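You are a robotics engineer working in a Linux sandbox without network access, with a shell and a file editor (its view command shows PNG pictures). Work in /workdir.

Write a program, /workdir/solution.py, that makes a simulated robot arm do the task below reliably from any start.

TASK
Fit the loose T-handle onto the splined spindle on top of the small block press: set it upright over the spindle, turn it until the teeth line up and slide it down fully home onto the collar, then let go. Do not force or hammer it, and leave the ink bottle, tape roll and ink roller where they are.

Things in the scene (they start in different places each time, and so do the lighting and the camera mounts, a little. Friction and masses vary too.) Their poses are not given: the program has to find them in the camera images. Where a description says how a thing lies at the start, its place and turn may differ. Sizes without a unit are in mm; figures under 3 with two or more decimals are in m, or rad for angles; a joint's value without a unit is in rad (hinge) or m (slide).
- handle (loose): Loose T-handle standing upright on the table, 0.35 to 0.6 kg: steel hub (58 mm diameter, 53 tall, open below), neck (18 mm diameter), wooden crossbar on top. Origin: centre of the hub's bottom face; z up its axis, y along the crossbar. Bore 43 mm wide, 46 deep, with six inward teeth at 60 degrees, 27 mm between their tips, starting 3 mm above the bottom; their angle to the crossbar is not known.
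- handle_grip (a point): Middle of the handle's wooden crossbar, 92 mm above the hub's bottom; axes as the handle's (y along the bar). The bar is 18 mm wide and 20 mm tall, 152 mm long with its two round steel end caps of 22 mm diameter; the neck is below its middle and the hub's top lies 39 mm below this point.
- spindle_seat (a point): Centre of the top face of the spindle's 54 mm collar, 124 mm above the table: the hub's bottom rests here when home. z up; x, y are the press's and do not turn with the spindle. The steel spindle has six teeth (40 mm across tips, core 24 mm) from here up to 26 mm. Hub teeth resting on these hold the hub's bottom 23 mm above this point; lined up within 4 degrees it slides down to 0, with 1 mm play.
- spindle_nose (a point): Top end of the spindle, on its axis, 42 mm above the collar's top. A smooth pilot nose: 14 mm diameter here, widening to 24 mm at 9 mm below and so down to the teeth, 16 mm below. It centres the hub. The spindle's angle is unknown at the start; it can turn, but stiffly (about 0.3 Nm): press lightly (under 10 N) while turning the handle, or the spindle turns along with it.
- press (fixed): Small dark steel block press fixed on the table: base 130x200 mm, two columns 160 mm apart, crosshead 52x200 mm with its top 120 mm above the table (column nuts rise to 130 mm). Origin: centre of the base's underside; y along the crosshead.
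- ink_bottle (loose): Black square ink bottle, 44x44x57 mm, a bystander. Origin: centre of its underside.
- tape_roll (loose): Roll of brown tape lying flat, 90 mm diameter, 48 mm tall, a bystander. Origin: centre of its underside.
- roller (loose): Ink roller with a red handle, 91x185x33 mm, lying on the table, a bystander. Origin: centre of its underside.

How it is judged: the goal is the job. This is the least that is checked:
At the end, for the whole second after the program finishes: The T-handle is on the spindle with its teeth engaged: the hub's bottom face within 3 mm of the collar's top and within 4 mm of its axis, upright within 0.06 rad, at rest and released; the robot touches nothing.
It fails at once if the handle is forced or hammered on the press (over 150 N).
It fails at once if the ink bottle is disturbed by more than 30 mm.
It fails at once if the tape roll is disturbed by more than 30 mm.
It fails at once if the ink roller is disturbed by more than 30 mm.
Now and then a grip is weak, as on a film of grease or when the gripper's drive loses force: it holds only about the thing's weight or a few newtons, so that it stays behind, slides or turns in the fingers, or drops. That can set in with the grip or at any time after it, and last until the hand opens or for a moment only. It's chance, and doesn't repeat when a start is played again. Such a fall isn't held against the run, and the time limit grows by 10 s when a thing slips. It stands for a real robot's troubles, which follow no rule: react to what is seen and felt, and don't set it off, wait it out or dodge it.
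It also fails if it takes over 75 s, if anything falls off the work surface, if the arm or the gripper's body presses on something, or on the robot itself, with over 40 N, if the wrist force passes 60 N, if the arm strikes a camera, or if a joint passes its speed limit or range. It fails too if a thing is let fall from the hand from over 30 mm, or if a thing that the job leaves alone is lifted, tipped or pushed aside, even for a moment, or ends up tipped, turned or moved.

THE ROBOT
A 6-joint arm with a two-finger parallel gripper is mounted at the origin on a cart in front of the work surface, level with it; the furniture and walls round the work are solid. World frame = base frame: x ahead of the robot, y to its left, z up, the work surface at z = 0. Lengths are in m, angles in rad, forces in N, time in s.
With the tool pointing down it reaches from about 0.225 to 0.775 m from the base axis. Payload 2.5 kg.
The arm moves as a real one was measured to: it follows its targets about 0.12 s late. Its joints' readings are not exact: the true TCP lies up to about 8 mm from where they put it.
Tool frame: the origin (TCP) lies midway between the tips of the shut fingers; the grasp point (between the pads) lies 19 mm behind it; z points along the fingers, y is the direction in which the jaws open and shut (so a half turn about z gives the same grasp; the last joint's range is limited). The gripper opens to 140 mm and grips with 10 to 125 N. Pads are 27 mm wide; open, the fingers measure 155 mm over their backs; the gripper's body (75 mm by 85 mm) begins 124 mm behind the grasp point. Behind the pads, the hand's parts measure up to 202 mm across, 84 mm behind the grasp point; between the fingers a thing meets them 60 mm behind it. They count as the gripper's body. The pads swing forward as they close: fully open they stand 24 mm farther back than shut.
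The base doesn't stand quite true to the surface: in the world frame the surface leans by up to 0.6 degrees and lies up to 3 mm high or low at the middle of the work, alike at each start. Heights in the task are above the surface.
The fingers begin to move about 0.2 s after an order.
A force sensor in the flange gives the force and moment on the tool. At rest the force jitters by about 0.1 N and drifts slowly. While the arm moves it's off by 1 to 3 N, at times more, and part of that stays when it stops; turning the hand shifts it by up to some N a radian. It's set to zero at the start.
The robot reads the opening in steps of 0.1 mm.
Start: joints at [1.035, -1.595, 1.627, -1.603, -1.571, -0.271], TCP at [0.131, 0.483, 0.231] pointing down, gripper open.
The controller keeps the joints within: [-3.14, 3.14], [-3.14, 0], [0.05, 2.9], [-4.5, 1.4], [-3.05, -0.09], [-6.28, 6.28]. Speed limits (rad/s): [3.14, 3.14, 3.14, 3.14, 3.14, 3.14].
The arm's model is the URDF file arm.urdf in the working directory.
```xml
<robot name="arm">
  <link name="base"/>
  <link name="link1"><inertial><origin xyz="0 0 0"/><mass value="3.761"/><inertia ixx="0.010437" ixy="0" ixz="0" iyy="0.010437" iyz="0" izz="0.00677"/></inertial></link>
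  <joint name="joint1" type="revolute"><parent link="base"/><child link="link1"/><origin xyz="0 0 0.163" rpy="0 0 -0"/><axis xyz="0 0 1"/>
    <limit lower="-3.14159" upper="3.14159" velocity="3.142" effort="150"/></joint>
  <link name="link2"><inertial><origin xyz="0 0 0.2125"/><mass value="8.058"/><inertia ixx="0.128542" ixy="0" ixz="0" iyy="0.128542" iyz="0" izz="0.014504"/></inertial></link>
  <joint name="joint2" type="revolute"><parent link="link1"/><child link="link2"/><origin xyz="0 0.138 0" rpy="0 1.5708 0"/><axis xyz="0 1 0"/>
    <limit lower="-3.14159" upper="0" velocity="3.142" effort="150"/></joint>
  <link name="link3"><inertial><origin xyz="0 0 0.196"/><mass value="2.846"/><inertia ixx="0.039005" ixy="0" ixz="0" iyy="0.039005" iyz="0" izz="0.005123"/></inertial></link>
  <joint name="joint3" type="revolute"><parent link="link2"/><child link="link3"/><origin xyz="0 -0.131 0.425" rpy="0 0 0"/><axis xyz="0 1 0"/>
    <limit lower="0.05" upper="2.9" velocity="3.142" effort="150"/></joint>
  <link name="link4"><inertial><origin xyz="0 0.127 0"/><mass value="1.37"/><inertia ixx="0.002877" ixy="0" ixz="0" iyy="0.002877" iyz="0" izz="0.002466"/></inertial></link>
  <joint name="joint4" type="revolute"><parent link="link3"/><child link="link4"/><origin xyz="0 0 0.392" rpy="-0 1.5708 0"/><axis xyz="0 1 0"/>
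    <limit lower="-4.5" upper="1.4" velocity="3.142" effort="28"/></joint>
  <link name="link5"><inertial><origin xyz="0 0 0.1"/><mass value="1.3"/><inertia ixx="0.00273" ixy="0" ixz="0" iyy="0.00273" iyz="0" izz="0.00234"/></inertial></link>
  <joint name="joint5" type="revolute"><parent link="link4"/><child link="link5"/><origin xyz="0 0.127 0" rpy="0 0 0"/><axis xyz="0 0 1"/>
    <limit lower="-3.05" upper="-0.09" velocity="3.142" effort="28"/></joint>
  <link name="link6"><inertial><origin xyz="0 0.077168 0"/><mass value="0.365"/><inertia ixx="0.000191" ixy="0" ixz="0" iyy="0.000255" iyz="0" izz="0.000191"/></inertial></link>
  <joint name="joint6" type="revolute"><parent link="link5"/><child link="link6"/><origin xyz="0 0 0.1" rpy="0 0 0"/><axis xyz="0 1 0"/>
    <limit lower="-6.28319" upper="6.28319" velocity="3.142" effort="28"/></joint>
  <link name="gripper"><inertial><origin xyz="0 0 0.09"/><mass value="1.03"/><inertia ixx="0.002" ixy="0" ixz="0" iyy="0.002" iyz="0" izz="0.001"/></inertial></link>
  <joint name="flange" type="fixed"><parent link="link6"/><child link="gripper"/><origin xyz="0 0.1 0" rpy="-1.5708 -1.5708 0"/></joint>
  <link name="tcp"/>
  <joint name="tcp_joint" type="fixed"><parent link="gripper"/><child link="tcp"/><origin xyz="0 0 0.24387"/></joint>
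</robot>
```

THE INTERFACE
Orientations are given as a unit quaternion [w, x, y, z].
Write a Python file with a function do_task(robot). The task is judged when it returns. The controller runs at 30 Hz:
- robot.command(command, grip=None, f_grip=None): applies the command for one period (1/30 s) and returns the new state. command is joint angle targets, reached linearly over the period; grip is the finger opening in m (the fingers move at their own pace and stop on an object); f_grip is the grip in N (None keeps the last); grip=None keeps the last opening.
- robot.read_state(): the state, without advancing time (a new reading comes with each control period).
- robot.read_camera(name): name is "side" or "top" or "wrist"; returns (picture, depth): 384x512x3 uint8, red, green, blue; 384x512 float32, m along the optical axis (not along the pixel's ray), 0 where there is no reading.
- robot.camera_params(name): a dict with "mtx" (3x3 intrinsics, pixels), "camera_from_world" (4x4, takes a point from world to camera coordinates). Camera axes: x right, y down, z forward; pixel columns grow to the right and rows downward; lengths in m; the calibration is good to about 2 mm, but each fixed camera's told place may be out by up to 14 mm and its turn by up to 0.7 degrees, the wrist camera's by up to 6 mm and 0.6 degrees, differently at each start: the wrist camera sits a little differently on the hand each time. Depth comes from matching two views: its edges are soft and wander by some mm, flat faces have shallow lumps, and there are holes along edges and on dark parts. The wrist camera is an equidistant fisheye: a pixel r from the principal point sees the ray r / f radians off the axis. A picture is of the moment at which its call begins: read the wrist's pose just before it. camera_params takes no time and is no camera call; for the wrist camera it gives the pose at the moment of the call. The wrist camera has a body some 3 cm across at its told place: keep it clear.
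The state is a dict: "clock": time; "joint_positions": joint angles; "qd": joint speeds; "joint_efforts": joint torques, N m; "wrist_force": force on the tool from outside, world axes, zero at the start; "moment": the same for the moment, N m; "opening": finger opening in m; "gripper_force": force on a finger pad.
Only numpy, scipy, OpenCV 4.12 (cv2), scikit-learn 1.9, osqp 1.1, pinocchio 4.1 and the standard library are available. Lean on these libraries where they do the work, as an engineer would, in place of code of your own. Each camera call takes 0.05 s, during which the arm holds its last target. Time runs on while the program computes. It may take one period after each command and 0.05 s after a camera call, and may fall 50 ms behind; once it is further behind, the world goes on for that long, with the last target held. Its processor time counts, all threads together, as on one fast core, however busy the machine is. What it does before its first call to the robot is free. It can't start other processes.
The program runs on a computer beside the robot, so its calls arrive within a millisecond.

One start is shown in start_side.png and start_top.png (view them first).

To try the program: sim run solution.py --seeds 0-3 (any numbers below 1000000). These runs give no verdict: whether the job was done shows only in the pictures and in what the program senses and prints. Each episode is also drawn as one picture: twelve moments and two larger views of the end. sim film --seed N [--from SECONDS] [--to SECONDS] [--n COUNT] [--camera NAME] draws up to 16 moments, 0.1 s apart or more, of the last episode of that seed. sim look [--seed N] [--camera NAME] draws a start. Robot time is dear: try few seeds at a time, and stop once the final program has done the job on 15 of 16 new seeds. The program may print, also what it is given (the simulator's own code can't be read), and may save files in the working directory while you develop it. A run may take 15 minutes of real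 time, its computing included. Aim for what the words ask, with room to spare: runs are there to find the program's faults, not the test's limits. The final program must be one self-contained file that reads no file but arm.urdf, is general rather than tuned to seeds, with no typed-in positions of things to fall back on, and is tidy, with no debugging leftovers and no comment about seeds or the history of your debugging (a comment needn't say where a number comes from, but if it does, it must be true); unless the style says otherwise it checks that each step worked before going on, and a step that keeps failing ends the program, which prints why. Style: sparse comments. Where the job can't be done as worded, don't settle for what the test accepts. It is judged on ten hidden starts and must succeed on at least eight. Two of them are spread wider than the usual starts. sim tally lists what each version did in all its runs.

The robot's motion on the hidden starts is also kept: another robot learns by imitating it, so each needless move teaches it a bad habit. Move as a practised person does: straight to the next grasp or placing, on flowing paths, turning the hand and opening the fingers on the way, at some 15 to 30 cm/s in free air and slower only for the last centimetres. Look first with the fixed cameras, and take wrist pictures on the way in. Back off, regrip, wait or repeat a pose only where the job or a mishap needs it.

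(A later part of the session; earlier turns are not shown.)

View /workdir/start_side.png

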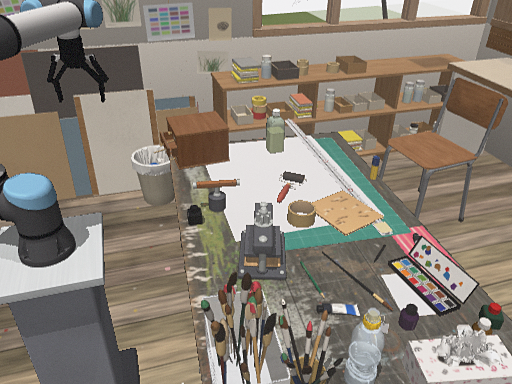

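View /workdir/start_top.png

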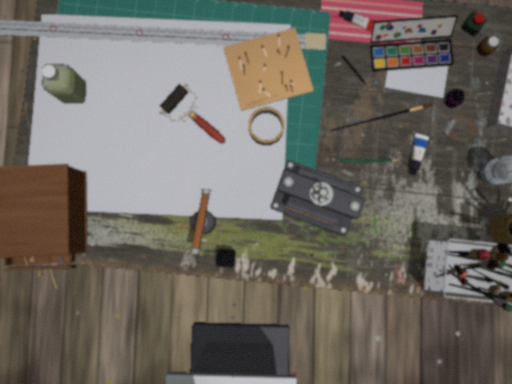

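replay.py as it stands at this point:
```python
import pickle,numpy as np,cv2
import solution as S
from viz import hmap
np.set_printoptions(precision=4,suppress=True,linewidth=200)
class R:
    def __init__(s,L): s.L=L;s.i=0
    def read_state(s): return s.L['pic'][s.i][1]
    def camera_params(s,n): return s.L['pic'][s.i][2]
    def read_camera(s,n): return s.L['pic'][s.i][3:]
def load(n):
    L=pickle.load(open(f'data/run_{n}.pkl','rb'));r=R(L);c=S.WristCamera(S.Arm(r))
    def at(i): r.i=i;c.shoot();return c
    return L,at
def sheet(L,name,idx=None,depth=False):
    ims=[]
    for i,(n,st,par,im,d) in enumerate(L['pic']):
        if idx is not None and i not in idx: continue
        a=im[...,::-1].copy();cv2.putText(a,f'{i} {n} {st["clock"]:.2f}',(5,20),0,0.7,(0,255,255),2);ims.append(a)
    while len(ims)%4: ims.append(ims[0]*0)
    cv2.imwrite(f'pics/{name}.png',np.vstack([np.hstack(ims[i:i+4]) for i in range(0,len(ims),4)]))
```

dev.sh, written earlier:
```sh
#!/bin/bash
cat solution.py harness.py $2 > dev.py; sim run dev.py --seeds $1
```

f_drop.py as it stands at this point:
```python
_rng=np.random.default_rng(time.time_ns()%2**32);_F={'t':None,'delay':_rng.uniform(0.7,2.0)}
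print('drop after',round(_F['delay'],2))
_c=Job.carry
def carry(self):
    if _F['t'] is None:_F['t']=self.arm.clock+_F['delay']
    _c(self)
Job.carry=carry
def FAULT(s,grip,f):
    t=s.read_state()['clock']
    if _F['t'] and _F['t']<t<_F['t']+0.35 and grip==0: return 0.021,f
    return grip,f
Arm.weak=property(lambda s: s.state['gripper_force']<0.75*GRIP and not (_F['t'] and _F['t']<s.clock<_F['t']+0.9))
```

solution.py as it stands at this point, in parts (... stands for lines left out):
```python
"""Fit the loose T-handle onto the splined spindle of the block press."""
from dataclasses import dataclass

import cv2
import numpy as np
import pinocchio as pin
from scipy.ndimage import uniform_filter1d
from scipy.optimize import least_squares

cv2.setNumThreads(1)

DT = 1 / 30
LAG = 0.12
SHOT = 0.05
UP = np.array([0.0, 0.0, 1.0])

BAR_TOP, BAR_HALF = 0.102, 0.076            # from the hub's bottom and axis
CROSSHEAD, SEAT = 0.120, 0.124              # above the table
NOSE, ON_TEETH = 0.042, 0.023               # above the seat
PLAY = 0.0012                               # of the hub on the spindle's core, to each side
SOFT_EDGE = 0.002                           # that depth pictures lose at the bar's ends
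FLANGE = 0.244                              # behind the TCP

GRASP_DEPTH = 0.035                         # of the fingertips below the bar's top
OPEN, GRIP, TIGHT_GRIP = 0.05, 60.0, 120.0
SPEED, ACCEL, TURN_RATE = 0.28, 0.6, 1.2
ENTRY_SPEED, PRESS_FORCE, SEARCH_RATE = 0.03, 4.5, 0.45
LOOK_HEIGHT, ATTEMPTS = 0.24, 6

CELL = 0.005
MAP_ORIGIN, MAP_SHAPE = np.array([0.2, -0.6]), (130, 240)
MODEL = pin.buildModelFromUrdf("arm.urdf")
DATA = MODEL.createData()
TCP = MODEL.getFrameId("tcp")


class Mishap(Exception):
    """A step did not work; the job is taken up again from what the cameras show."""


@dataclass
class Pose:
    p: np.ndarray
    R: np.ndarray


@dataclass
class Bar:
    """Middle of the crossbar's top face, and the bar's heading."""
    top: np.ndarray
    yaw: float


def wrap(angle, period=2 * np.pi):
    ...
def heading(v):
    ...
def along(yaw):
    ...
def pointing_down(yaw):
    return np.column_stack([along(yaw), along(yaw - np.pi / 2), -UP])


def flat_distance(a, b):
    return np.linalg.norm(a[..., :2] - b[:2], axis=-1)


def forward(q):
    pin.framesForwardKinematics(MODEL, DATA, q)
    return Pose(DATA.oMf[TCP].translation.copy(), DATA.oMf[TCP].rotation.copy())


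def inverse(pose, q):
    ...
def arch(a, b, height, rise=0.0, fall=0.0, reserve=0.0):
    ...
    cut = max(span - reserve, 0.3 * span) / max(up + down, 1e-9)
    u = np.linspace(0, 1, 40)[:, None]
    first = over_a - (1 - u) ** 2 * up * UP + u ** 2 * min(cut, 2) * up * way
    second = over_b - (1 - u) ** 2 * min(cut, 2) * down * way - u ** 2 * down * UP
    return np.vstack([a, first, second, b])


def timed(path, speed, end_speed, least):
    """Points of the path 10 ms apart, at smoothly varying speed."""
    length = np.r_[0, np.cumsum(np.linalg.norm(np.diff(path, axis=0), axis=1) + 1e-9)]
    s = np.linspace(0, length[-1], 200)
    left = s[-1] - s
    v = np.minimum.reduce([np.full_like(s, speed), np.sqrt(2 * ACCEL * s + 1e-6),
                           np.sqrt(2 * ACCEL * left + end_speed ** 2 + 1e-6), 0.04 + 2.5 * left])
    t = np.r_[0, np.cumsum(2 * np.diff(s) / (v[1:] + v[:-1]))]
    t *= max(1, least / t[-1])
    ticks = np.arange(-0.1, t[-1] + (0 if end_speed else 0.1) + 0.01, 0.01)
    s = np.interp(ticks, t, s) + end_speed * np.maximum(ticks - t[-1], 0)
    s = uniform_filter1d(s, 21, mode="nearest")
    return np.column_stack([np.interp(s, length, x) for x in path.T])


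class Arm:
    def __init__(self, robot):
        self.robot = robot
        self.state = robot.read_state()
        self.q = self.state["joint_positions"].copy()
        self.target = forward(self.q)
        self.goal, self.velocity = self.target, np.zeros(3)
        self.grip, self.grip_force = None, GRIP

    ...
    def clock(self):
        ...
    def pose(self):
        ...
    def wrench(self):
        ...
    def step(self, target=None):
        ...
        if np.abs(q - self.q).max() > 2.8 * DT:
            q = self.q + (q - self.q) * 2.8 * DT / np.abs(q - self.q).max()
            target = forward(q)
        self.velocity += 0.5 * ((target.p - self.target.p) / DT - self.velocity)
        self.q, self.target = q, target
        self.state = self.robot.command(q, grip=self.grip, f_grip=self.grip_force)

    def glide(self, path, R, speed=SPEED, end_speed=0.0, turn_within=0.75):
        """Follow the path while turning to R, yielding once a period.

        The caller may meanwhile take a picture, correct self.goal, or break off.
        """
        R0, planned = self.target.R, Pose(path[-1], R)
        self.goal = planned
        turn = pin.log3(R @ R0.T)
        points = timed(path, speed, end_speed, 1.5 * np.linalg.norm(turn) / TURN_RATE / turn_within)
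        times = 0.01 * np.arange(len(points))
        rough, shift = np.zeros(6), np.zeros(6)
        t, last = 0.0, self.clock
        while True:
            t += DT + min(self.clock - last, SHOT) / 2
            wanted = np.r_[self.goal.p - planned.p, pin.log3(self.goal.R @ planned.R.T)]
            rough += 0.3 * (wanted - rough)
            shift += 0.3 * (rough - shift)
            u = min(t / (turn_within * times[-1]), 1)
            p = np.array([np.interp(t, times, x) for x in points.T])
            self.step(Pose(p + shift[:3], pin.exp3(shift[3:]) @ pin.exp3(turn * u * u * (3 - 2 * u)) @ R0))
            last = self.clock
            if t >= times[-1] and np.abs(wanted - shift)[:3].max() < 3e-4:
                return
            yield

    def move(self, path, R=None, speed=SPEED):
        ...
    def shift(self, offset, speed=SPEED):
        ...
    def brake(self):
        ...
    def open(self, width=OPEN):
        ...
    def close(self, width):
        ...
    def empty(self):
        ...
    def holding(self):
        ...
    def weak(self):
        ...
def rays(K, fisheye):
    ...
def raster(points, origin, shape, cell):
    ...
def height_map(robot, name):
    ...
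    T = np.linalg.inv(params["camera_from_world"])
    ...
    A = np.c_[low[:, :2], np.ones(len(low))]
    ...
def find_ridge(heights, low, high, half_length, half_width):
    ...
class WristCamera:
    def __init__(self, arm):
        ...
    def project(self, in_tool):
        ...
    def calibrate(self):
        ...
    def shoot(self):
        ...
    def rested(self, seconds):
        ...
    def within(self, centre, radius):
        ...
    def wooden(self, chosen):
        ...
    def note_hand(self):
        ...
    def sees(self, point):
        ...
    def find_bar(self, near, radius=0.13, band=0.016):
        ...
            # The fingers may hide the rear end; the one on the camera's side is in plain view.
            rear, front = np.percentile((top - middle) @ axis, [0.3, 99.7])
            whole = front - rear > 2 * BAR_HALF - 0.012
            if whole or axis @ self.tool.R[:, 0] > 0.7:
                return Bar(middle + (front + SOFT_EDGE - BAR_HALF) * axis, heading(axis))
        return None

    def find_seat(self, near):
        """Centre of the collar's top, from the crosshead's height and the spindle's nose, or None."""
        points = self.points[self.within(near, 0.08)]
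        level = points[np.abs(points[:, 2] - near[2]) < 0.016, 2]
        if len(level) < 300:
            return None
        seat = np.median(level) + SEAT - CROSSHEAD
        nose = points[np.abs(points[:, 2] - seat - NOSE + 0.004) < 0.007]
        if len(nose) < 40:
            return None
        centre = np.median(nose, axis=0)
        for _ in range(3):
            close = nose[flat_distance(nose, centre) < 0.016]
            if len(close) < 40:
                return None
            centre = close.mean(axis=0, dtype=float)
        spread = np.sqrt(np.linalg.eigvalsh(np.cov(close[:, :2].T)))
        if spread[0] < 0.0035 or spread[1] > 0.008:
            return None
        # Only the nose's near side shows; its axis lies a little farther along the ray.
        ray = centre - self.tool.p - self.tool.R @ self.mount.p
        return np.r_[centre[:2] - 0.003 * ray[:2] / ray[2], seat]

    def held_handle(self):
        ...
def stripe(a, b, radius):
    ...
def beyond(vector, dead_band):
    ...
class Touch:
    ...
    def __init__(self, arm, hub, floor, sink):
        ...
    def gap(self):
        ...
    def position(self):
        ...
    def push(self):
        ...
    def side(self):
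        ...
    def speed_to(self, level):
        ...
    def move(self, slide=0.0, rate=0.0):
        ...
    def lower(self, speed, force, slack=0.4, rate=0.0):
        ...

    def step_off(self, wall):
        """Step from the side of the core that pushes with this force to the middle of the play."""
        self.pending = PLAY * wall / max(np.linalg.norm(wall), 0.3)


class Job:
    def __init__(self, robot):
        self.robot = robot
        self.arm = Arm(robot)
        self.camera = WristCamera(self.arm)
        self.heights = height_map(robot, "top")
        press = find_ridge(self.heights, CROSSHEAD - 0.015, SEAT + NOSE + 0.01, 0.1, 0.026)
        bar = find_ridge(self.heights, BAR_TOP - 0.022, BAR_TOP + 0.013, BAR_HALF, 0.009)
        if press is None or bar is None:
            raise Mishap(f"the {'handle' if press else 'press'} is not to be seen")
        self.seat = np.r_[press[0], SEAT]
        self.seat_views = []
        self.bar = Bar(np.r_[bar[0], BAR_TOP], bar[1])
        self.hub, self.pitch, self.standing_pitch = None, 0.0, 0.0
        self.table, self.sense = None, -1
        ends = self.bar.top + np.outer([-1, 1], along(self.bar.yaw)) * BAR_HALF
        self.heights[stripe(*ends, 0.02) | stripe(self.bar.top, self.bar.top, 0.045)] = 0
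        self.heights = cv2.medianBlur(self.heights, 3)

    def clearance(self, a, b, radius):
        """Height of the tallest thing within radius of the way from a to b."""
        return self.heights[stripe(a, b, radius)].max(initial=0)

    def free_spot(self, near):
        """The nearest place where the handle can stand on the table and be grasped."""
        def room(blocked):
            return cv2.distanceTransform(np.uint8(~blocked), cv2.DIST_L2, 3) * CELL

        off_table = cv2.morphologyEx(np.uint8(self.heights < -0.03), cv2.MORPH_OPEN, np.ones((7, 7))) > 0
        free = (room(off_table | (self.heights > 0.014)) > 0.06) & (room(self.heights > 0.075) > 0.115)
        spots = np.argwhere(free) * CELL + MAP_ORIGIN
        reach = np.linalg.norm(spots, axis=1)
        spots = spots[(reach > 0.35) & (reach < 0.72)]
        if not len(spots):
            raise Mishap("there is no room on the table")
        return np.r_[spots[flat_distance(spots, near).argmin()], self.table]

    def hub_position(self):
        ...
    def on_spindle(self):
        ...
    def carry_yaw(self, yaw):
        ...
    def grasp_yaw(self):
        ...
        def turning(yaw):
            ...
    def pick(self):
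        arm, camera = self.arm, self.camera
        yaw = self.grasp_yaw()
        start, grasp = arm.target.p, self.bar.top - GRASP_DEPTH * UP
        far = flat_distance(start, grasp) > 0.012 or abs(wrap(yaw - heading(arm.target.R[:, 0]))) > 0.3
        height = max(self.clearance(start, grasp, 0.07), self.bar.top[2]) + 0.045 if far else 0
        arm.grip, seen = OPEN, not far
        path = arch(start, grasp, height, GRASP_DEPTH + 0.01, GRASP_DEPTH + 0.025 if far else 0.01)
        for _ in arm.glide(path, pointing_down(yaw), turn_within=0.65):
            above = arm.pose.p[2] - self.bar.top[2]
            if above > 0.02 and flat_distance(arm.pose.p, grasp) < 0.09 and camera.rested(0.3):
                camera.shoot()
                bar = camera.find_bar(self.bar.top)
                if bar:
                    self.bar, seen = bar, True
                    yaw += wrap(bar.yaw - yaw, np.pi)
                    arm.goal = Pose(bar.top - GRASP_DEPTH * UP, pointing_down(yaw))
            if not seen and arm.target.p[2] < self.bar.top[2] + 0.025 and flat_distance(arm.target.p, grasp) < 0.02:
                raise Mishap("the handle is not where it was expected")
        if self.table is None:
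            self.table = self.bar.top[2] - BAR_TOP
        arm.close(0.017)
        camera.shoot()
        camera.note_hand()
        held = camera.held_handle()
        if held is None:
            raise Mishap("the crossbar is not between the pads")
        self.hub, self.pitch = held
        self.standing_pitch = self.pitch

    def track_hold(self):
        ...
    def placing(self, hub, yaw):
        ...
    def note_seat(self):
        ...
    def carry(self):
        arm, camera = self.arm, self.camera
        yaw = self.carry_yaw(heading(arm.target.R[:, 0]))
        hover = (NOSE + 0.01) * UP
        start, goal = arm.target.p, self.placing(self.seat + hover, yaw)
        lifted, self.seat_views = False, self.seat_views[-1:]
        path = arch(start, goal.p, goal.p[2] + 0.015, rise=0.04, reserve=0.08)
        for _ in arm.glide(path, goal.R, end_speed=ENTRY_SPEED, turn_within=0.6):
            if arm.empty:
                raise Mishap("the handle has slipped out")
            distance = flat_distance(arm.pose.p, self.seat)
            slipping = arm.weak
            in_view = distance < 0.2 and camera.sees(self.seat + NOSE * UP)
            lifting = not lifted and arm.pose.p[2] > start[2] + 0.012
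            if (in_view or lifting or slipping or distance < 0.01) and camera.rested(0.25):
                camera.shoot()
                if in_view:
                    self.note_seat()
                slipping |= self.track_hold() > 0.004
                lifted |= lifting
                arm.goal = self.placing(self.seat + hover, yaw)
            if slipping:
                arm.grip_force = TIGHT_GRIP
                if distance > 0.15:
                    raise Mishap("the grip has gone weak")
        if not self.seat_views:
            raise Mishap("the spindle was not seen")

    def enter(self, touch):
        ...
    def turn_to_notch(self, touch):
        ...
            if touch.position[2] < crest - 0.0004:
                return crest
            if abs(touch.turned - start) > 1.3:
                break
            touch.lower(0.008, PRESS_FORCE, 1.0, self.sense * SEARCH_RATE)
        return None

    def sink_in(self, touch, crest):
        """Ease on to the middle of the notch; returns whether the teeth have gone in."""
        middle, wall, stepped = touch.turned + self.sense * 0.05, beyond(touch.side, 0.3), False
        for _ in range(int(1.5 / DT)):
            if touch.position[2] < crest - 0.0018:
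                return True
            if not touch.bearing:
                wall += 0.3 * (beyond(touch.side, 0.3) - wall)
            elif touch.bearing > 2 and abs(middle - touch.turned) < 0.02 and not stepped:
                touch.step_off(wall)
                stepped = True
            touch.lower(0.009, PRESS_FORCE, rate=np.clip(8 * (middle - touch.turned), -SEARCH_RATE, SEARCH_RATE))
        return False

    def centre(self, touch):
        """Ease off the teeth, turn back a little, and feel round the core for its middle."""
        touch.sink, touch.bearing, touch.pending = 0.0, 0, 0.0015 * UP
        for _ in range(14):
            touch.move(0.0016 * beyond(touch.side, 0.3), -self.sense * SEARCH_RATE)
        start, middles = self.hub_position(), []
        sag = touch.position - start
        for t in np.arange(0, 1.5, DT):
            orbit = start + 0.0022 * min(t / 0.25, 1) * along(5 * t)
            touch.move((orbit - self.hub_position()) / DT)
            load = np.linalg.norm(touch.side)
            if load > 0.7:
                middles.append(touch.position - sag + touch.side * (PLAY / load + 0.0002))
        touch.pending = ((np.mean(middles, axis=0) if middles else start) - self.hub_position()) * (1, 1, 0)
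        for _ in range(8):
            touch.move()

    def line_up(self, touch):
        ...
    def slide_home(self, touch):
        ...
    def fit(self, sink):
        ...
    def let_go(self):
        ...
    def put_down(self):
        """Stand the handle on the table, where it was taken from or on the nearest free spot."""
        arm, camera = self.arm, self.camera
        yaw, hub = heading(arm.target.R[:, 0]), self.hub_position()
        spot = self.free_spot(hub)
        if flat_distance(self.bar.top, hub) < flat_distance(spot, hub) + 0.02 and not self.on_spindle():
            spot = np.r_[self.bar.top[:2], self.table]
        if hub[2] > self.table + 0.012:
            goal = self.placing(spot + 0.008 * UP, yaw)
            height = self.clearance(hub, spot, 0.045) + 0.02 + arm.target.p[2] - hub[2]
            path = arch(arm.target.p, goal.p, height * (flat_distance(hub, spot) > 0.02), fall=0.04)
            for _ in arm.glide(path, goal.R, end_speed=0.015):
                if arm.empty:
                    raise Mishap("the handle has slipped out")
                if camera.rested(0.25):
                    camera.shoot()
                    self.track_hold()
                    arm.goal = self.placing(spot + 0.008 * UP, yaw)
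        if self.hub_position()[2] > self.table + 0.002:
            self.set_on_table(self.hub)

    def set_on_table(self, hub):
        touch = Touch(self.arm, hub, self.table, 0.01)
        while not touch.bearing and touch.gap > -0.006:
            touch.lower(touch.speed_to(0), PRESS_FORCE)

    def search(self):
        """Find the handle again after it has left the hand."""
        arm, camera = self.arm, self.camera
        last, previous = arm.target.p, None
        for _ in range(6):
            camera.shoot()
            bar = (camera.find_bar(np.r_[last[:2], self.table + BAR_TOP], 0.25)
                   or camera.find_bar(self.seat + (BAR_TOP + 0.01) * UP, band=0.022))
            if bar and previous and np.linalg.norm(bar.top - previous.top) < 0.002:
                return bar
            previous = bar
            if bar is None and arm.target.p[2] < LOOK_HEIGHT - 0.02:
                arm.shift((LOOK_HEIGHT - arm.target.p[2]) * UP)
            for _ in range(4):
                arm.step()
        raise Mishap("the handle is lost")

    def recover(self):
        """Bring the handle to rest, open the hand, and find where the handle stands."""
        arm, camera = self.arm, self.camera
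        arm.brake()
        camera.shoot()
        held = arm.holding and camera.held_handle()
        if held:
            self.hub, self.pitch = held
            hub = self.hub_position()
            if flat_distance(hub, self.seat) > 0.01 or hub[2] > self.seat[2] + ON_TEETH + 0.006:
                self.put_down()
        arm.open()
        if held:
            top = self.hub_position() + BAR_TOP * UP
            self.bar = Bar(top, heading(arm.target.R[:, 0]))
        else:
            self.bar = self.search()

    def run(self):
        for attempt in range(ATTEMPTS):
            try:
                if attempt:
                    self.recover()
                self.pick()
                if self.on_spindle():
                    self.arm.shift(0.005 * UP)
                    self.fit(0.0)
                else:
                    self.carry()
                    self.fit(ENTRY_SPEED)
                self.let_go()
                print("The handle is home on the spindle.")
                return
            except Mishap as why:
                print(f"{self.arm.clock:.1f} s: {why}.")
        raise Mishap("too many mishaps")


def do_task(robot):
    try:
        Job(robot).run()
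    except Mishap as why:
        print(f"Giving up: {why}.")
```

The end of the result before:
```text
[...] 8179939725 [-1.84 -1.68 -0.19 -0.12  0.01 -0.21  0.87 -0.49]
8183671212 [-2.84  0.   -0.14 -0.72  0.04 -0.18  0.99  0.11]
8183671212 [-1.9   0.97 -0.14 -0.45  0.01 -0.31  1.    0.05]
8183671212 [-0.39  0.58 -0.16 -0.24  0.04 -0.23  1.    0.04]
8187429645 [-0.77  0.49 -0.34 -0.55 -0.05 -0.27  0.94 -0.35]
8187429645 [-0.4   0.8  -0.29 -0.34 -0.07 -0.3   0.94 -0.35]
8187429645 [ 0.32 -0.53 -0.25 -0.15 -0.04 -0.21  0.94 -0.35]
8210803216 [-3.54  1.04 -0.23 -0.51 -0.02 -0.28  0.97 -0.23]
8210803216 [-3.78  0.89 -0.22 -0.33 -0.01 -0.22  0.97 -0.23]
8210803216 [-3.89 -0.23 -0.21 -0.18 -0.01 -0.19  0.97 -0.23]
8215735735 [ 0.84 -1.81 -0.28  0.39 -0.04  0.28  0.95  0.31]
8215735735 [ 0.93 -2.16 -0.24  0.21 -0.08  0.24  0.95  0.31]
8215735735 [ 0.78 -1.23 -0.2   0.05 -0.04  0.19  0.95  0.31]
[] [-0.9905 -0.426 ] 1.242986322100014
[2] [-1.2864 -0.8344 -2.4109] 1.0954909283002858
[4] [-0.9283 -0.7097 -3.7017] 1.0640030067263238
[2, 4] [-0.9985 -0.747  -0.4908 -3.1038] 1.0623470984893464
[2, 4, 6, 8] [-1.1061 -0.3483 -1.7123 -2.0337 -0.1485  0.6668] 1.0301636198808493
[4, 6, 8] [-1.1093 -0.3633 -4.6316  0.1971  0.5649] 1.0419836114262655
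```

```bash
cd /workdir; python3 - <<'E'
s=open('solution.py').read()
def rep(a,b):
    global s
    assert s.count(a)==1,a
    s=s.replace(a,b)
def between(a,b,new):
    global s
    i=s.index(a);j=s.index(b,i) if b else len(s);s=s[:i]+new+s[j:]
rep("centre[:2] - 0.003 * ray","centre[:2] - 0.005 * ray")
between("    def sink_in(self","        start, middles",'''    def sink_in(self, touch, crest):
        """Ease on through the notch and, if the hub rides off centre, back; returns whether it has gone in."""
        goal, wall, returning = touch.turned + self.sense * 0.05, np.zeros(3), False
        for _ in range(int(2 / DT)):
            if touch.position[2] < crest - 0.0018:
                return True
            if touch.push < 2.5:
                wall += 0.3 * (beyond(touch.side, 0.2) - wall)
            if touch.bearing > 2 and abs(goal - touch.turned) < 0.015:
                if returning:
                    break
                touch.step_off(wall)
                goal, returning = goal - self.sense * 0.2, True
            limit = 0.3 if touch.bearing or not returning else 0.05
            touch.lower(0.009, PRESS_FORCE, rate=np.clip(8 * (goal - touch.turned), -limit, limit))
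        return False

    def centre(self, touch):
        """Ease off the teeth and feel round the core for its middle."""
        touch.sink, touch.bearing, touch.pending = 0.0, 0, 0.0015 * UP
        for _ in range(9):
            touch.move(0.0016 * beyond(touch.side, 0.3))
''')
rep("""    def find_seat(self""",'''    def find_lying(self, table):
        """Middle of the hub and the axis from there to the crossbar, if the handle has fallen over."""
        raised = (self.points[:, 2] > table + 0.008) & (self.points[:, 2] < table + 0.17)
        points = self.points[raised]
        mask, flags = np.zeros(self.depth.shape, np.uint8), raised.copy()
        flags[raised] = self.wooden(raised)
        mask[self.valid] = flags
        mask = cv2.morphologyEx(cv2.morphologyEx(mask, cv2.MORPH_CLOSE, np.ones((3, 3))), cv2.MORPH_OPEN, np.ones((5, 5)))
        labels = cv2.connectedComponents(mask)[1][self.valid][raised]
        for label in np.flatnonzero(np.bincount(labels, minlength=1)[1:] > 300) + 1:
            wood = np.float64(points[labels == label])
            middle = wood.mean(axis=0)
            frame = np.linalg.eigh(np.cov(wood.T))[1]
            low, high = np.percentile((wood - middle) @ frame, [1, 99], axis=0)
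            if not 0.108 < (high - low)[2] < 0.14 or (high - low)[1] > 0.035:
                continue
            ray = middle - self.tool.p - self.tool.R @ self.mount.p
            middle += (high + low)[2] / 2 * frame[:, 2] + 0.007 * ray / np.linalg.norm(ray)
            around = points[np.linalg.norm(points - middle, axis=1) < 0.1] - middle
            angles = np.radians(np.arange(0, 360, 2))
            axes = np.column_stack([np.cos(angles), np.sin(angles)]) @ frame[:, :2].T
            below = -around @ axes.T
            radial = np.sqrt(np.maximum((around ** 2).sum(axis=1)[:, None] - below ** 2, 0))
            on_hub = (np.abs(below - HUB_DROP) < 0.025) & (np.abs(radial - HUB_RADIUS) < 0.003)
            votes = uniform_filter1d(on_hub.sum(axis=0, dtype=float), 3, mode="wrap")
            if votes.max() > 0.4 * len(wood):
                axis = axes[votes.argmax()]
                return middle - HUB_DROP * axis, axis
        return None

    def find_seat(self''')
rep("CROSSHEAD, SEAT =","HUB_RADIUS, HUB_MIDDLE = 0.029, 0.0265\nHUB_DROP = 0.092 - HUB_MIDDLE               # from the middle of the bar to that of the hub\nCROSSHEAD, SEAT =")
open('solution.py','w').write(s)
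E
python3 - <<'E'
from replay import *
L,at=load(8529690445)
for e in L['ev'][:5]: print(e)
for i in range(len(L['pic'])-3,len(L['pic'])):
    c=at(i);print(c.tool.p,c.find_lying(-0.003))
c=at(-1);P=c.points[c.points[:,2]<.2];H=S.raster(P,np.array([.3,-.2]),(150,200),.002)
cv2.imwrite('pics/z.png',cv2.resize(hmap(H,H>-.5,-0.01,.08),None,fx=4,fy=4,interpolation=0))
E
```

View /workdir/pics/z.png

```text
(2.9, 'find_bar', 'Bar(top=array([0.5148, 0.2056, 0.0969]), yaw=np.float64(-0.7864151192917871))')
(3.2167, 'find_bar', 'Bar(top=array([0.5151, 0.2049, 0.0968]), yaw=np.float64(-0.782087594861607))')
(3.5333, 'find_bar', 'Bar(top=array([0.5148, 0.2056, 0.097 ]), yaw=np.float64(-0.780730368143321))')
(5.1833, 'held_handle', '(array([-0.0005,  0.    ,  0.0661]), np.float64(0.006544185230638472))')
(0.2167, 'pick', 'until 5.18')
[ 0.5154 -0.1202  0.2575] (array([ 0.4625, -0.0546,  0.0311]), array([-0.7873, -0.5318, -0.312 ]))
[ 0.5154 -0.1202  0.2575] (array([ 0.4622, -0.0551,  0.0321]), array([-0.7836, -0.5286, -0.3264]))
[ 0.5154 -0.1202  0.2575] (array([ 0.4626, -0.0549,  0.0311]), array([-0.7883, -0.5323, -0.3088]))
```

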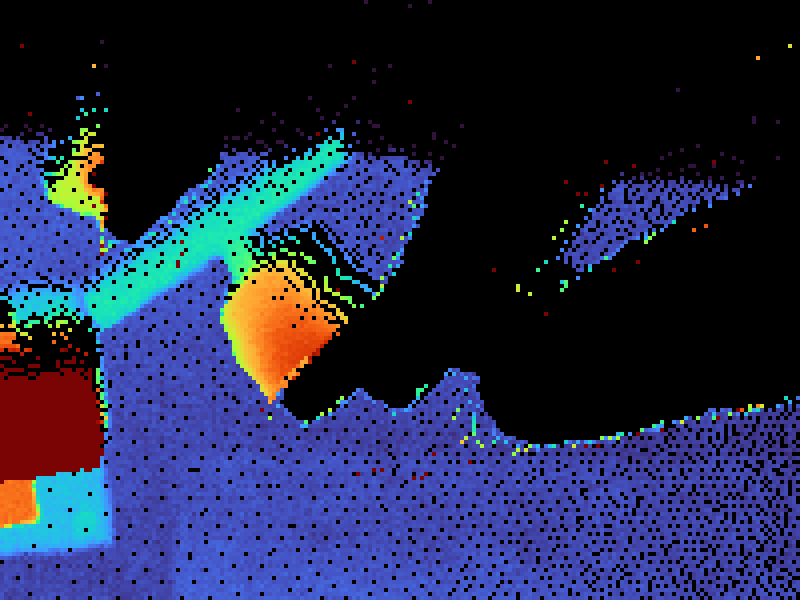

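```bash
cd /workdir; python3 - <<'E'
s=open('solution.py').read()
def rep(a,b):
    global s
    assert s.count(a)==1,a
    s=s.replace(a,b)
def between(a,b,new):
    global s
    i=s.index(a);j=s.index(b,i) if b else len(s);s=s[:i]+new+s[j:]
between("class Arm:","    def __init__(self, robot):\n        self.robot = robot\n        self.state",'''class Move:
    """A path for the TCP, with a turn of the hand spread over the first part of it."""

    def __init__(self, path, R0, R, end_speed=0.0, turn_within=0.7):
        self.R0, self.end, self.turn_within = R0, Pose(path[-1], R), turn_within
        self.turn = pin.log3(R @ R0.T)
        self.points = timed(path, end_speed, 1.5 * np.linalg.norm(self.turn) / TURN_RATE / turn_within)
        self.times = 0.01 * np.arange(len(self.points))
        self.duration = self.times[-1]

    def at(self, t):
        u = min(t / (self.turn_within * self.duration), 1)
        return Pose(np.array([np.interp(t, self.times, x) for x in self.points.T]),
                    pin.exp3(self.turn * u * u * (3 - 2 * u)) @ self.R0)


class Arm:
''')
rep("def timed(path, speed, end_speed, least):","def timed(path, end_speed, least):")
rep("np.full_like(s, speed)","np.full_like(s, SPEED)")
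between("    def glide(self","    def brake",'''    def glide(self, move):
        """Make the move, yielding once a period so the caller can look, correct self.goal or break off."""
        self.goal = move.end
        rough, shift = np.zeros(6), np.zeros(6)
        t, last = 0.0, self.clock
        while True:
            t += DT + min(self.clock - last, SHOT) / 2
            wanted = np.r_[self.goal.p - move.end.p, pin.log3(self.goal.R @ move.end.R.T)]
            rough += 0.3 * (wanted - rough)
            shift += 0.3 * (rough - shift)
            pose = move.at(t)
            self.step(Pose(pose.p + shift[:3], pin.exp3(shift[3:]) @ pose.R))
            last = self.clock
            if t >= move.duration and np.abs(wanted - shift)[:3].max() < 3e-4:
                return
            yield

    def guarded(self, move):
        """Make the move, stopping if the hand runs into something or loses what it holds."""
        holding, force = self.holding, self.wrench[:3]
        for _ in self.glide(move):
            force += 0.1 * (self.wrench[:3] - force)
            if np.linalg.norm(self.wrench[:3] - force) > 14:
                self.target = self.pose
                self.velocity[:] = 0
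                raise Mishap("the hand has run into something")
            if holding and self.empty:
                raise Mishap("the handle has slipped out")

    def shift(self, offset):
        for _ in self.glide(Move(np.array([self.target.p, self.target.p + offset]), self.target.R, self.target.R)):
            pass

''')
rep("arm.glide(path, pointing_down(yaw), turn_within=0.65)","arm.glide(Move(path, arm.target.R, pointing_down(yaw), turn_within=0.65))")
rep("arm.glide(path, goal.R, end_speed=ENTRY_SPEED, turn_within=0.6)","arm.glide(Move(path, arm.target.R, goal.R, ENTRY_SPEED, turn_within=0.6))")
rep("arm.glide(path, goal.R, end_speed=0.015)","arm.glide(Move(path, arm.target.R, goal.R, 0.015))")
rep("""        if self.table is None:
            self.table = self.bar.top[2] - BAR_TOP
""","""        if self.table is None:
            self.register(expected)
""")
rep("""        arm.grip, seen = OPEN, not far
""","""        arm.grip, seen, expected = OPEN, not far, self.bar.top
""")
rep("""    def clearance(self""",'''    def register(self, expected):
        """Shift what the top camera saw by its error at the handle, as the wrist camera has found it."""
        error = self.bar.top - expected
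        self.table = error[2]
        self.seat = self.seat + error
        self.heights = np.roll(self.heights, np.round(error[:2] / CELL).astype(int), axis=(0, 1))

    def clearance(self''')
rep("""        self.heights = height_map(robot, "top")
""","""        self.first_heights = height_map(robot, "top")
        self.heights = self.first_heights.copy()
""")
between("    def search(self)","    def recover",'''    def passable(self, move, q):
        """Joint angles after the move, or None if it takes the arm past its limits or too close to something."""
        tall = self.heights > 0.014
        cells, tops = np.argwhere(tall) * CELL + MAP_ORIGIN, self.heights[tall] + self.table
        radii = np.r_[HAND_BALLS[:, 3], 0.025, 0.06, 0.06, 0.06]
        for t in np.linspace(0, move.duration, 14)[1:]:
            pose = move.at(t)
            try:
                q = inverse(pose, q)
            except Mishap:
                return None
            if (q < MODEL.lowerPositionLimit + 0.08).any() or (q > MODEL.upperPositionLimit - 0.08).any():
                return None
            _, _, shoulder, elbow, *wrist = (joint.translation.copy() for joint in DATA.oMi)
            balls = np.vstack([np.vstack([HAND_BALLS[:, :3], self.camera.mount.p]) @ pose.R.T + pose.p, wrist])
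            to_things = np.hypot(np.linalg.norm(balls[:, None, :2] - cells, axis=2), np.maximum(balls[:, 2:] - tops, 0))
            upper_arm = shoulder + 0.425 * DATA.oMi[2].rotation[:, 2]
            room = np.minimum.reduce([to_things.min(axis=1) - 0.004, balls[:, 2] - self.table,
                                      to_segment(balls, 0 * UP, 0.2 * UP) - 0.09,
                                      to_segment(balls, shoulder, upper_arm) - 0.07])
            if (room < radii).any() or (to_segment(balls, elbow, wrist[0]) - 0.06 < radii)[:-3].any():
                return None
        return q

    def righting_plans(self, middle, axis):
        """Ways to take the fallen handle by its hub and set it down: upright first, else lying better."""
        start, outward = self.arm.target, along(heading(axis))
        jaw, spot = np.cross(UP, outward), self.free_spot(middle)
        upright = pin.exp3(-jaw * np.arccos(axis[2]))
        for tilt in np.arccos(axis[2]) / 2 - np.array([0, 0.15, 0.3]), [0.0]:
            options = []
            for lean, flip in product(tilt, (1, -1)):
                back = np.cos(lean) * UP + np.sin(lean) * outward
                R = np.column_stack([flip * np.cross(back, jaw), flip * jaw, -back])
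                grasp = middle - 0.014 * back
                approach = Move(curve(start.p, grasp, back), start.R, R)
                q = self.passable(approach, self.arm.q)
                for spin in np.arange(-3, 5) * np.pi / 4 if q is not None else ():
                    if lean or along(heading(axis) + spin) @ along(heading(spot)) > 0.3:
                        end = pin.exp3(spin * UP) @ (upright if lean else np.eye(3)) @ R
                        foot = end.T @ UP * -(HUB_MIDDLE if lean else middle[2] - self.table) - (0, 0, 0.014)
                        options.append((np.linalg.norm(approach.turn) + np.linalg.norm(pin.log3(end @ R.T)),
                                        approach, q, end, foot))
            for _, approach, q, end, foot in sorted(options, key=lambda option: option[0]):
                a, b = approach.end.p, spot + 0.012 * UP - end @ foot
                height = max(self.clearance(a, b, 0.1) + 0.06, 0.13)
                carry = Move(arch(a, b, height, 0.04, 0.04), approach.end.R, end, 0.01, turn_within=0.8)
                if self.passable(carry, q) is not None:
                    yield approach, carry, foot

    def stand_up(self, middle, axis):
        arm = self.arm
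        plan = next(self.righting_plans(middle, axis), None)
        if plan is None:
            raise Mishap("the fallen handle lies where the hand cannot take it")
        approach, carry, foot = plan
        arm.grip = WIDE
        arm.guarded(approach)
        arm.close(2 * HUB_RADIUS)
        try:
            arm.guarded(carry)
            self.set_on_table(foot)
        finally:
            arm.brake()
            arm.open(WIDE)
        above = np.r_[arm.target.p[:2], LOOK_HEIGHT]
        path = curve(above, arm.target.p, -arm.target.R[:, 2])[::-1]
        arm.guarded(Move(path, arm.target.R, self.nearest_down(), turn_within=1.0))

    def nearest_down(self):
        return pointing_down(heading(self.arm.target.R[:, 1]) + np.pi / 2)

    def look_from(self, place):
        arm = self.arm
        start = arm.target.p
        height = max(LOOK_HEIGHT, self.clearance(start, place, 0.08) + 0.04)
        path = arch(start, np.r_[place[:2], height], height, rise=0.1)
        for _ in arm.glide(Move(path, arm.target.R, self.nearest_down(), turn_within=1.0)):
            if arm.target.p[2] > 0.18:
                arm.grip = 0.14

    def newcomer(self):
        """Where the top camera shows something low that was not there at first, or None."""
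        heights = height_map(self.robot, "top")
        new = (heights > 0.02) & (heights < 0.115) & (cv2.dilate(self.heights, np.ones((5, 5))) < 0.02)
        depth = cv2.distanceTransform(cv2.medianBlur(np.uint8(new), 3), cv2.DIST_L2, 3)
        return MAP_ORIGIN + CELL * np.array(np.unravel_index(depth.argmax(), MAP_SHAPE)) if depth.max() > 2 else None

    def search(self):
        """Find the handle after it has left the hand, and stand it up if it has fallen over."""
        arm, camera = self.arm, self.camera
        previous, misses = None, 0
        for _ in range(25):
            camera.shoot()
            table = self.table or 0.0
            bar = (camera.find_bar(np.r_[arm.target.p[:2], table + BAR_TOP], 0.25)
                   or camera.find_bar(self.seat + (BAR_TOP + 0.01) * UP, band=0.022))
            lying = None if bar or self.table is None else camera.find_lying(table)
            place = bar.top if bar else lying and lying[0]
            if place is None:
                misses += 1
                if misses > 4:
                    break
                if misses == 1 or misses == 3:
                    target = self.newcomer() if misses == 3 else None
                    self.look_from(arm.target.p if target is None else target)
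            elif previous is not None and np.linalg.norm(place - previous) < 0.003:
                if bar:
                    return bar
                self.stand_up(*lying)
                place, misses = None, 0
            previous = place
            for _ in range(3):
                arm.step()
        raise Lost("the handle cannot be found")

''')
rep("""            raise Mishap("the fallen handle lies where""","""            raise Lost("the fallen handle lies where""")
rep('''@dataclass
class Pose:''','''class Lost(Exception):
    """The job cannot go on."""


@dataclass
class Pose:''')
rep('raise Mishap("too many mishaps")','raise Lost("too many mishaps")')
rep('''raise Mishap(f"the {'handle' if''','''raise Lost(f"the {'handle' if''')
rep('''    except Mishap as why:
        print(f"Giving''','''    except Lost as why:
        print(f"Giving''')
rep("def timed(",'''def curve(a, b, back):
    """Path from a that ends straight along -back at b."""
    u = np.linspace(0, 1, 40)[:, None]
    return np.vstack([(1 - u) ** 2 * a + 2 * u * (1 - u) * (b + 0.15 * back) + u ** 2 * (b + 0.06 * back), b])


def timed(''')
rep("def forward(q)",'''def to_segment(points, a, b):
    share = np.clip((points - a) @ (b - a) / ((b - a) @ (b - a)), 0, 1)
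    return np.linalg.norm(points - a - np.outer(share, b - a), axis=1)


def forward(q)''')
rep("OPEN, GRIP, TIGHT_GRIP = 0.05, 60.0, 120.0","OPEN, WIDE = 0.05, 0.085                    # openings for the crossbar and the hub\nGRIP, TIGHT_GRIP = 60.0, 120.0")
rep("\nCELL = ","""
# The hand opened for the hub, as balls (x, y, z, radius) in the tool frame.
HAND_BALLS = np.array([(0, side * y, z, r) for side in (-1, 1) for y, z, r in [
    (0.046, -0.02, 0.014), (0.048, -0.05, 0.016), (0.058, -0.09, 0.024), (0.05, -0.125, 0.024),
    (0.01, -0.165, 0.042), (0.0, -0.22, 0.045)]])

CELL = """)
rep("from dataclasses import dataclass\n","from dataclasses import dataclass\nfrom itertools import product\n")
rep("""        self.first_heights = height_map(robot, "top")
        self.heights = self.first_heights.copy()
""","""        self.heights = height_map(robot, "top")
""")
open('solution.py','w').write(s)
E
cat > t_plan.py <<'E'
from replay import *
import time
L,at=load(8529690445)
r=R(L)
class R2(R):
    def read_camera(s,n): return s.L['pic'][1 if n=='top' else 0][3:]
    def camera_params(s,n): return s.L['pic'][1 if n=='top' else 0][2]
j=S.Job(R2(L));j.table=-0.004
q=L['st'][-1][0];j.arm.q=q;j.arm.target=S.forward(q)
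for xy in ((0.4625,-0.0546),(0.5,0.1),(0.62,0.15)):
  for a in np.arange(0,360,45):
    e=-0.36;axis=np.cos(e)*S.along(np.radians(a))+np.sin(e)*S.UP
    t=time.process_time();p=next(j.righting_plans(np.r_[xy,0.032],axis),None);t=time.process_time()-t
    print(xy,a,round(t,2),p and ('tilts %.0f %.0f'%tuple(np.degrees(np.arccos(-m.end.R[2,2])) for m in p[:2]),[round(m.duration,1) for m in p[:2]],p[1].end.p,p[2]))
E
OPENBLAS_NUM_THREADS=1 python3 t_plan.py
```

```text
(0.4625, -0.0546) 0 0.26 ('tilts 47 64', [np.float64(2.2), np.float64(3.3)], array([ 0.4689, -0.0589,  0.0283]), array([-0.0238, -0.    , -0.0023]))
(0.4625, -0.0546) 45 0.19 ('tilts 47 64', [np.float64(3.3), np.float64(3.1)], array([ 0.4689, -0.0411,  0.0283]), array([-0.0238, -0.    , -0.0023]))
(0.4625, -0.0546) 90 0.15 ('tilts 47 64', [np.float64(2.2), np.float64(3.3)], array([ 0.4689, -0.0411,  0.0283]), array([ 0.0238, -0.    , -0.0023]))
(0.4625, -0.0546) 135 0.16 ('tilts 47 64', [np.float64(2.0), np.float64(3.3)], array([ 0.4474, -0.05  ,  0.0283]), array([ 0.0238, -0.    , -0.0023]))
(0.4625, -0.0546) 180 0.1 ('tilts 0 0', [np.float64(1.8), np.float64(3.8)], array([ 0.46, -0.05,  0.03]), array([-0.   , -0.   ,  0.022]))
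(0.4625, -0.0546) 225 0.11 ('tilts 38 73', [np.float64(3.2), np.float64(3.1)], array([ 0.4506, -0.0594,  0.0303]), array([ 0.0253,  0.    , -0.006 ]))
(0.4625, -0.0546) 270 0.11 ('tilts 0 0', [np.float64(1.8), np.float64(1.6)], array([ 0.46, -0.05,  0.03]), array([-0.   , -0.   ,  0.022]))
(0.4625, -0.0546) 315 0.14 ('tilts 38 73', [np.float64(1.8), np.float64(4.3)], array([ 0.4466, -0.05  ,  0.0303]), array([-0.0253, -0.    , -0.006 ]))
(0.5, 0.1) 0 0.13 ('tilts 38 73', [np.float64(2.2), np.float64(3.3)], array([0.5094, 0.0906, 0.0303]), array([-0.0253, -0.    , -0.006 ]))
(0.5, 0.1) 45 0.11 ('tilts 38 73', [np.float64(3.2), np.float64(3.1)], array([0.5094, 0.1094, 0.0303]), array([-0.0253, -0.    , -0.006 ]))
(0.5, 0.1) 90 0.12 ('tilts 38 73', [np.float64(2.4), np.float64(3.3)], array([0.5094, 0.1094, 0.0303]), array([ 0.0253, -0.    , -0.006 ]))
(0.5, 0.1) 135 0.13 ('tilts 38 73', [np.float64(2.3), np.float64(3.3)], array([0.4866, 0.1   , 0.0303]), array([ 0.0253, -0.    , -0.006 ]))
(0.5, 0.1) 180 0.08 ('tilts 38 73', [np.float64(2.2), np.float64(3.1)], array([0.4866, 0.1   , 0.0303]), array([ 0.0253, -0.    , -0.006 ]))
(0.5, 0.1) 225 0.11 ('tilts 38 73', [np.float64(3.2), np.float64(3.1)], array([0.4906, 0.0906, 0.0303]), array([ 0.0253,  0.    , -0.006 ]))
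(0.5, 0.1) 270 0.12 ('tilts 38 73', [np.float64(2.1), np.float64(3.3)], array([0.4906, 0.0906, 0.0303]), array([-0.0253,  0.    , -0.006 ]))
(0.5, 0.1) 315 0.11 ('tilts 38 73', [np.float64(2.1), np.float64(3.1)], array([0.5094, 0.0906, 0.0303]), array([-0.0253, -0.    , -0.006 ]))
(0.62, 0.15) 0 0.1 ('tilts 0 0', [np.float64(2.4), np.float64(1.6)], array([0.62, 0.15, 0.03]), array([-0.   , -0.   ,  0.022]))
(0.62, 0.15) 45 0.08 ('tilts 38 73', [np.float64(3.2), np.float64(3.1)], array([0.6294, 0.1594, 0.0303]), array([-0.0253, -0.    , -0.006 ]))
(0.62, 0.15) 90 0.11 ('tilts 47 64', [np.float64(2.6), np.float64(3.1)], array([0.62  , 0.1626, 0.0283]), array([ 0.0238, -0.    , -0.0023]))
(0.62, 0.15) 135 0.11 ('tilts 38 73', [np.float64(2.5), np.float64(3.1)], array([0.6106, 0.1594, 0.0303]), array([ 0.0253, -0.    , -0.006 ]))
(0.62, 0.15) 180 0.12 ('tilts 38 73', [np.float64(2.4), np.float64(3.3)], array([0.6106, 0.1594, 0.0303]), array([ 0.0253, -0.    , -0.006 ]))
(0.62, 0.15) 225 0.29 ('tilts 38 73', [np.float64(3.2), np.float64(3.7)], array([0.6106, 0.1594, 0.0303]), array([ 0.0253,  0.    , -0.006 ]))
(0.62, 0.15) 270 0.21 ('tilts 55 55', [np.float64(2.4), np.float64(3.3)], array([0.6281, 0.1419, 0.0265]), array([-0.0218,  0.    ,  0.0011]))
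(0.62, 0.15) 315 0.17 ('tilts 47 64', [np.float64(2.4), np.float64(3.3)], array([0.6326, 0.15  , 0.0283]), array([-0.0238, -0.    , -0.0023]))
```

```bash
cd /workdir; python3 - <<'E'
s=open('solution.py').read()
def rep(a,b):
    global s
    assert s.count(a)==1,a
    s=s.replace(a,b)
def between(a,b,new):
    global s
    i=s.index(a);j=s.index(b,i) if b else len(s);s=s[:i]+new+s[j:]
between("    def righting_plans","    def nearest_down",'''    def hub_move(self, middle, axis, leans, righting, spot):
        """The least turning way to take the fallen handle by its hub and set it down on spot, or None.

        The hand leans towards the crossbar to grasp, and tips the handle up by the righting angle.
        Without righting it lays the handle down across the arm's reach, where it is easier to take.
        """
        start, outward = self.arm.target, along(heading(axis))
        jaw = np.cross(UP, outward)
        spins = [spin for spin in np.arange(-3, 5) * np.pi / 4
                 if righting or (spin and abs(np.cos(heading(axis) + spin - heading(spot))) < 0.4)]
        options = []
        for lean, flip in product(leans, (1, -1)):
            back = np.cos(lean) * UP + np.sin(lean) * outward
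            R = np.column_stack([flip * np.cross(back, jaw), flip * jaw, -back])
            approach = Move(curve(start.p, middle - HUB_DEPTH * back, back), start.R, R)
            q = self.passable(approach, self.arm.q)
            for spin in spins if q is not None else ():
                end = pin.exp3(spin * UP) @ pin.exp3(-righting * jaw) @ R
                cost = np.linalg.norm(approach.turn) + np.linalg.norm(pin.log3(end @ R.T)) - 3 * lean
                options.append((cost, approach, q, end))
        drop = HUB_MIDDLE if righting else middle[2] - self.table
        for _, approach, q, end in sorted(options, key=lambda option: option[0]):
            foot = -drop * end[2] - (0, 0, HUB_DEPTH)
            a, b = approach.end.p, spot + 0.012 * UP - end @ foot
            path = arch(a, b, max(self.clearance(a, b, 0.1) + 0.05, 0.12), 0.04, 0.04)
            carry = Move(path, approach.end.R, end, 0.01, turn_within=0.8)
            if self.passable(carry, q) is not None:
                return approach, carry, foot
        return None

    def stand_up(self, middle, axis):
        arm, tilt = self.arm, np.arccos(axis[2])
        plan = (self.hub_move(middle, axis, tilt / 2 - np.array([0, 0.15, 0.3]), tilt, self.free_spot(middle))
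                or self.hub_move(middle, axis, [0.0], 0.0, self.free_spot(middle, 0.11)))
        if plan is None:
            raise Lost("the fallen handle lies where the hand cannot take it")
        approach, carry, foot = plan
        arm.grip, self.hub = WIDE, None
        try:
            arm.guarded(approach)
            arm.close(2 * HUB_RADIUS)
            arm.guarded(carry)
            self.set_on_table(foot)
        except Mishap as why:
            print(f"Standing the handle up: {why}.")
            arm.brake()
            if arm.holding and arm.target.p[2] > approach.end.p[2] + 0.01:
                for _ in arm.glide(Move(arch(arm.target.p, approach.end.p, 0, fall=0.03), arm.target.R, approach.end.R)):
                    pass
        arm.open(WIDE)
        path = curve(np.r_[arm.target.p[:2], LOOK_HEIGHT], arm.target.p, -arm.target.R[:, 2])[::-1]
        arm.guarded(Move(path, arm.target.R, self.nearest_down(), turn_within=1.0))

''')
rep("def free_spot(self, near):","def free_spot(self, near, radius=0.06):")
rep("(self.heights > 0.014)) > 0.06)","(self.heights > 0.014)) > radius)")
rep("OPEN, WIDE =","HUB_DEPTH = 0.014                           # of the fingertips past the hub's middle\nOPEN, WIDE =")
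rep("""        arm.grip, seen, expected = OPEN, not far, self.bar.top
""","""        arm.grip, self.hub = OPEN, None
        seen, expected = not far, self.bar.top
""")
rep("held = arm.holding and camera.held_handle()","held = arm.holding and self.hub is not None and camera.held_handle()")
open('solution.py','w').write(s)
E
sed -i 's/uniform(0.7,2.0)/uniform(0.35,0.95)/' f_drop.py; ./dev.sh 26-29 f_drop.py
```

```text
seed 26: ran (32.11 s, 0.24 s of it while the program computed)
  peaks (forces smoothed over 0.04 s; joint_speed as a share of its limit): {'wrist_N': 13.41, 'joint_speed': 0.57}
  printed:
    drop after 0.89
    6.1 s: the handle has slipped out.
    final [-0.2  0.8 -0.3] views 3 mount [5.1 2.3 0.7]
    The handle is home on the spindle.
    data/run_9065492244.pkl end 30.8 | pick@0.2 carry@4.7 stand_up@9.7 search@6.7 recover@6.1 pick@19.0 carry@22.8 enter@25.3 turn_to_notch@26.5 sink_in@27.8 slide_home@28.0 fit@25.1 let_go@29.4
seed 27: ran (54.75 s, 0.5 s of it while the program computed)
  peaks (forces smoothed over 0.04 s; joint_speed as a share of its limit): {'wrist_N': 26.81, 'joint_speed': 0.43}
  printed:
    drop after 0.44
    4.7 s: the handle has slipped out.
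    Standing the handle up: the hand has run into something.
    Standing the handle up: the hand has run into something.
    Standing the handle up: the hand has run into something.
    Giving up: the fallen handle lies where the hand cannot take it.
    data/run_9086059336.pkl end 53.4 | pick@0.2 carry@3.6 stand_up@8.0 stand_up@23.6 stand_up@38.5
seed 28: ran (10.62 s, 0.13 s of it while the program computed)
  peaks (forces smoothed over 0.04 s; joint_speed as a share of its limit): {'wrist_N': 5.88, 'joint_speed': 0.24}
  printed:
    drop after 0.46
    7.3 s: the handle has slipped out.
    Giving up: the handle cannot be found.
    data/run_9008199444.pkl end 9.3 | pick@0.2 carry@6.2
seed 29: ran (31.16 s, 0.17 s of it while the program computed)
  peaks (forces smoothed over 0.04 s; joint_speed as a share of its limit): {'wrist_N': 13.27, 'joint_speed': 0.44}
  printed:
    drop after 0.74
    6.6 s: the handle has slipped out.
    final [ 1.6  1.7 -1.2] views 3 mount [2.8 0.2 2.5]
    The handle is home on the spindle.
    data/run_9063588652.pkl end 29.9 | pick@0.2 carry@5.2 stand_up@8.2 search@7.2 recover@6.6 pick@17.8 carry@21.3 enter@24.2 turn_to_notch@25.7 sink_in@26.8 slide_home@27.1 fit@24.0 let_go@28.4
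seed 26 drawn, picture: /workdir/pics/film_43_26.png
seed 27 drawn, picture: /workdir/pics/film_43_27.png
seed 28 drawn, picture: /workdir/pics/film_43_28.png
seed 29 drawn, picture: /workdir/pics/film_43_29.png
4 run
```

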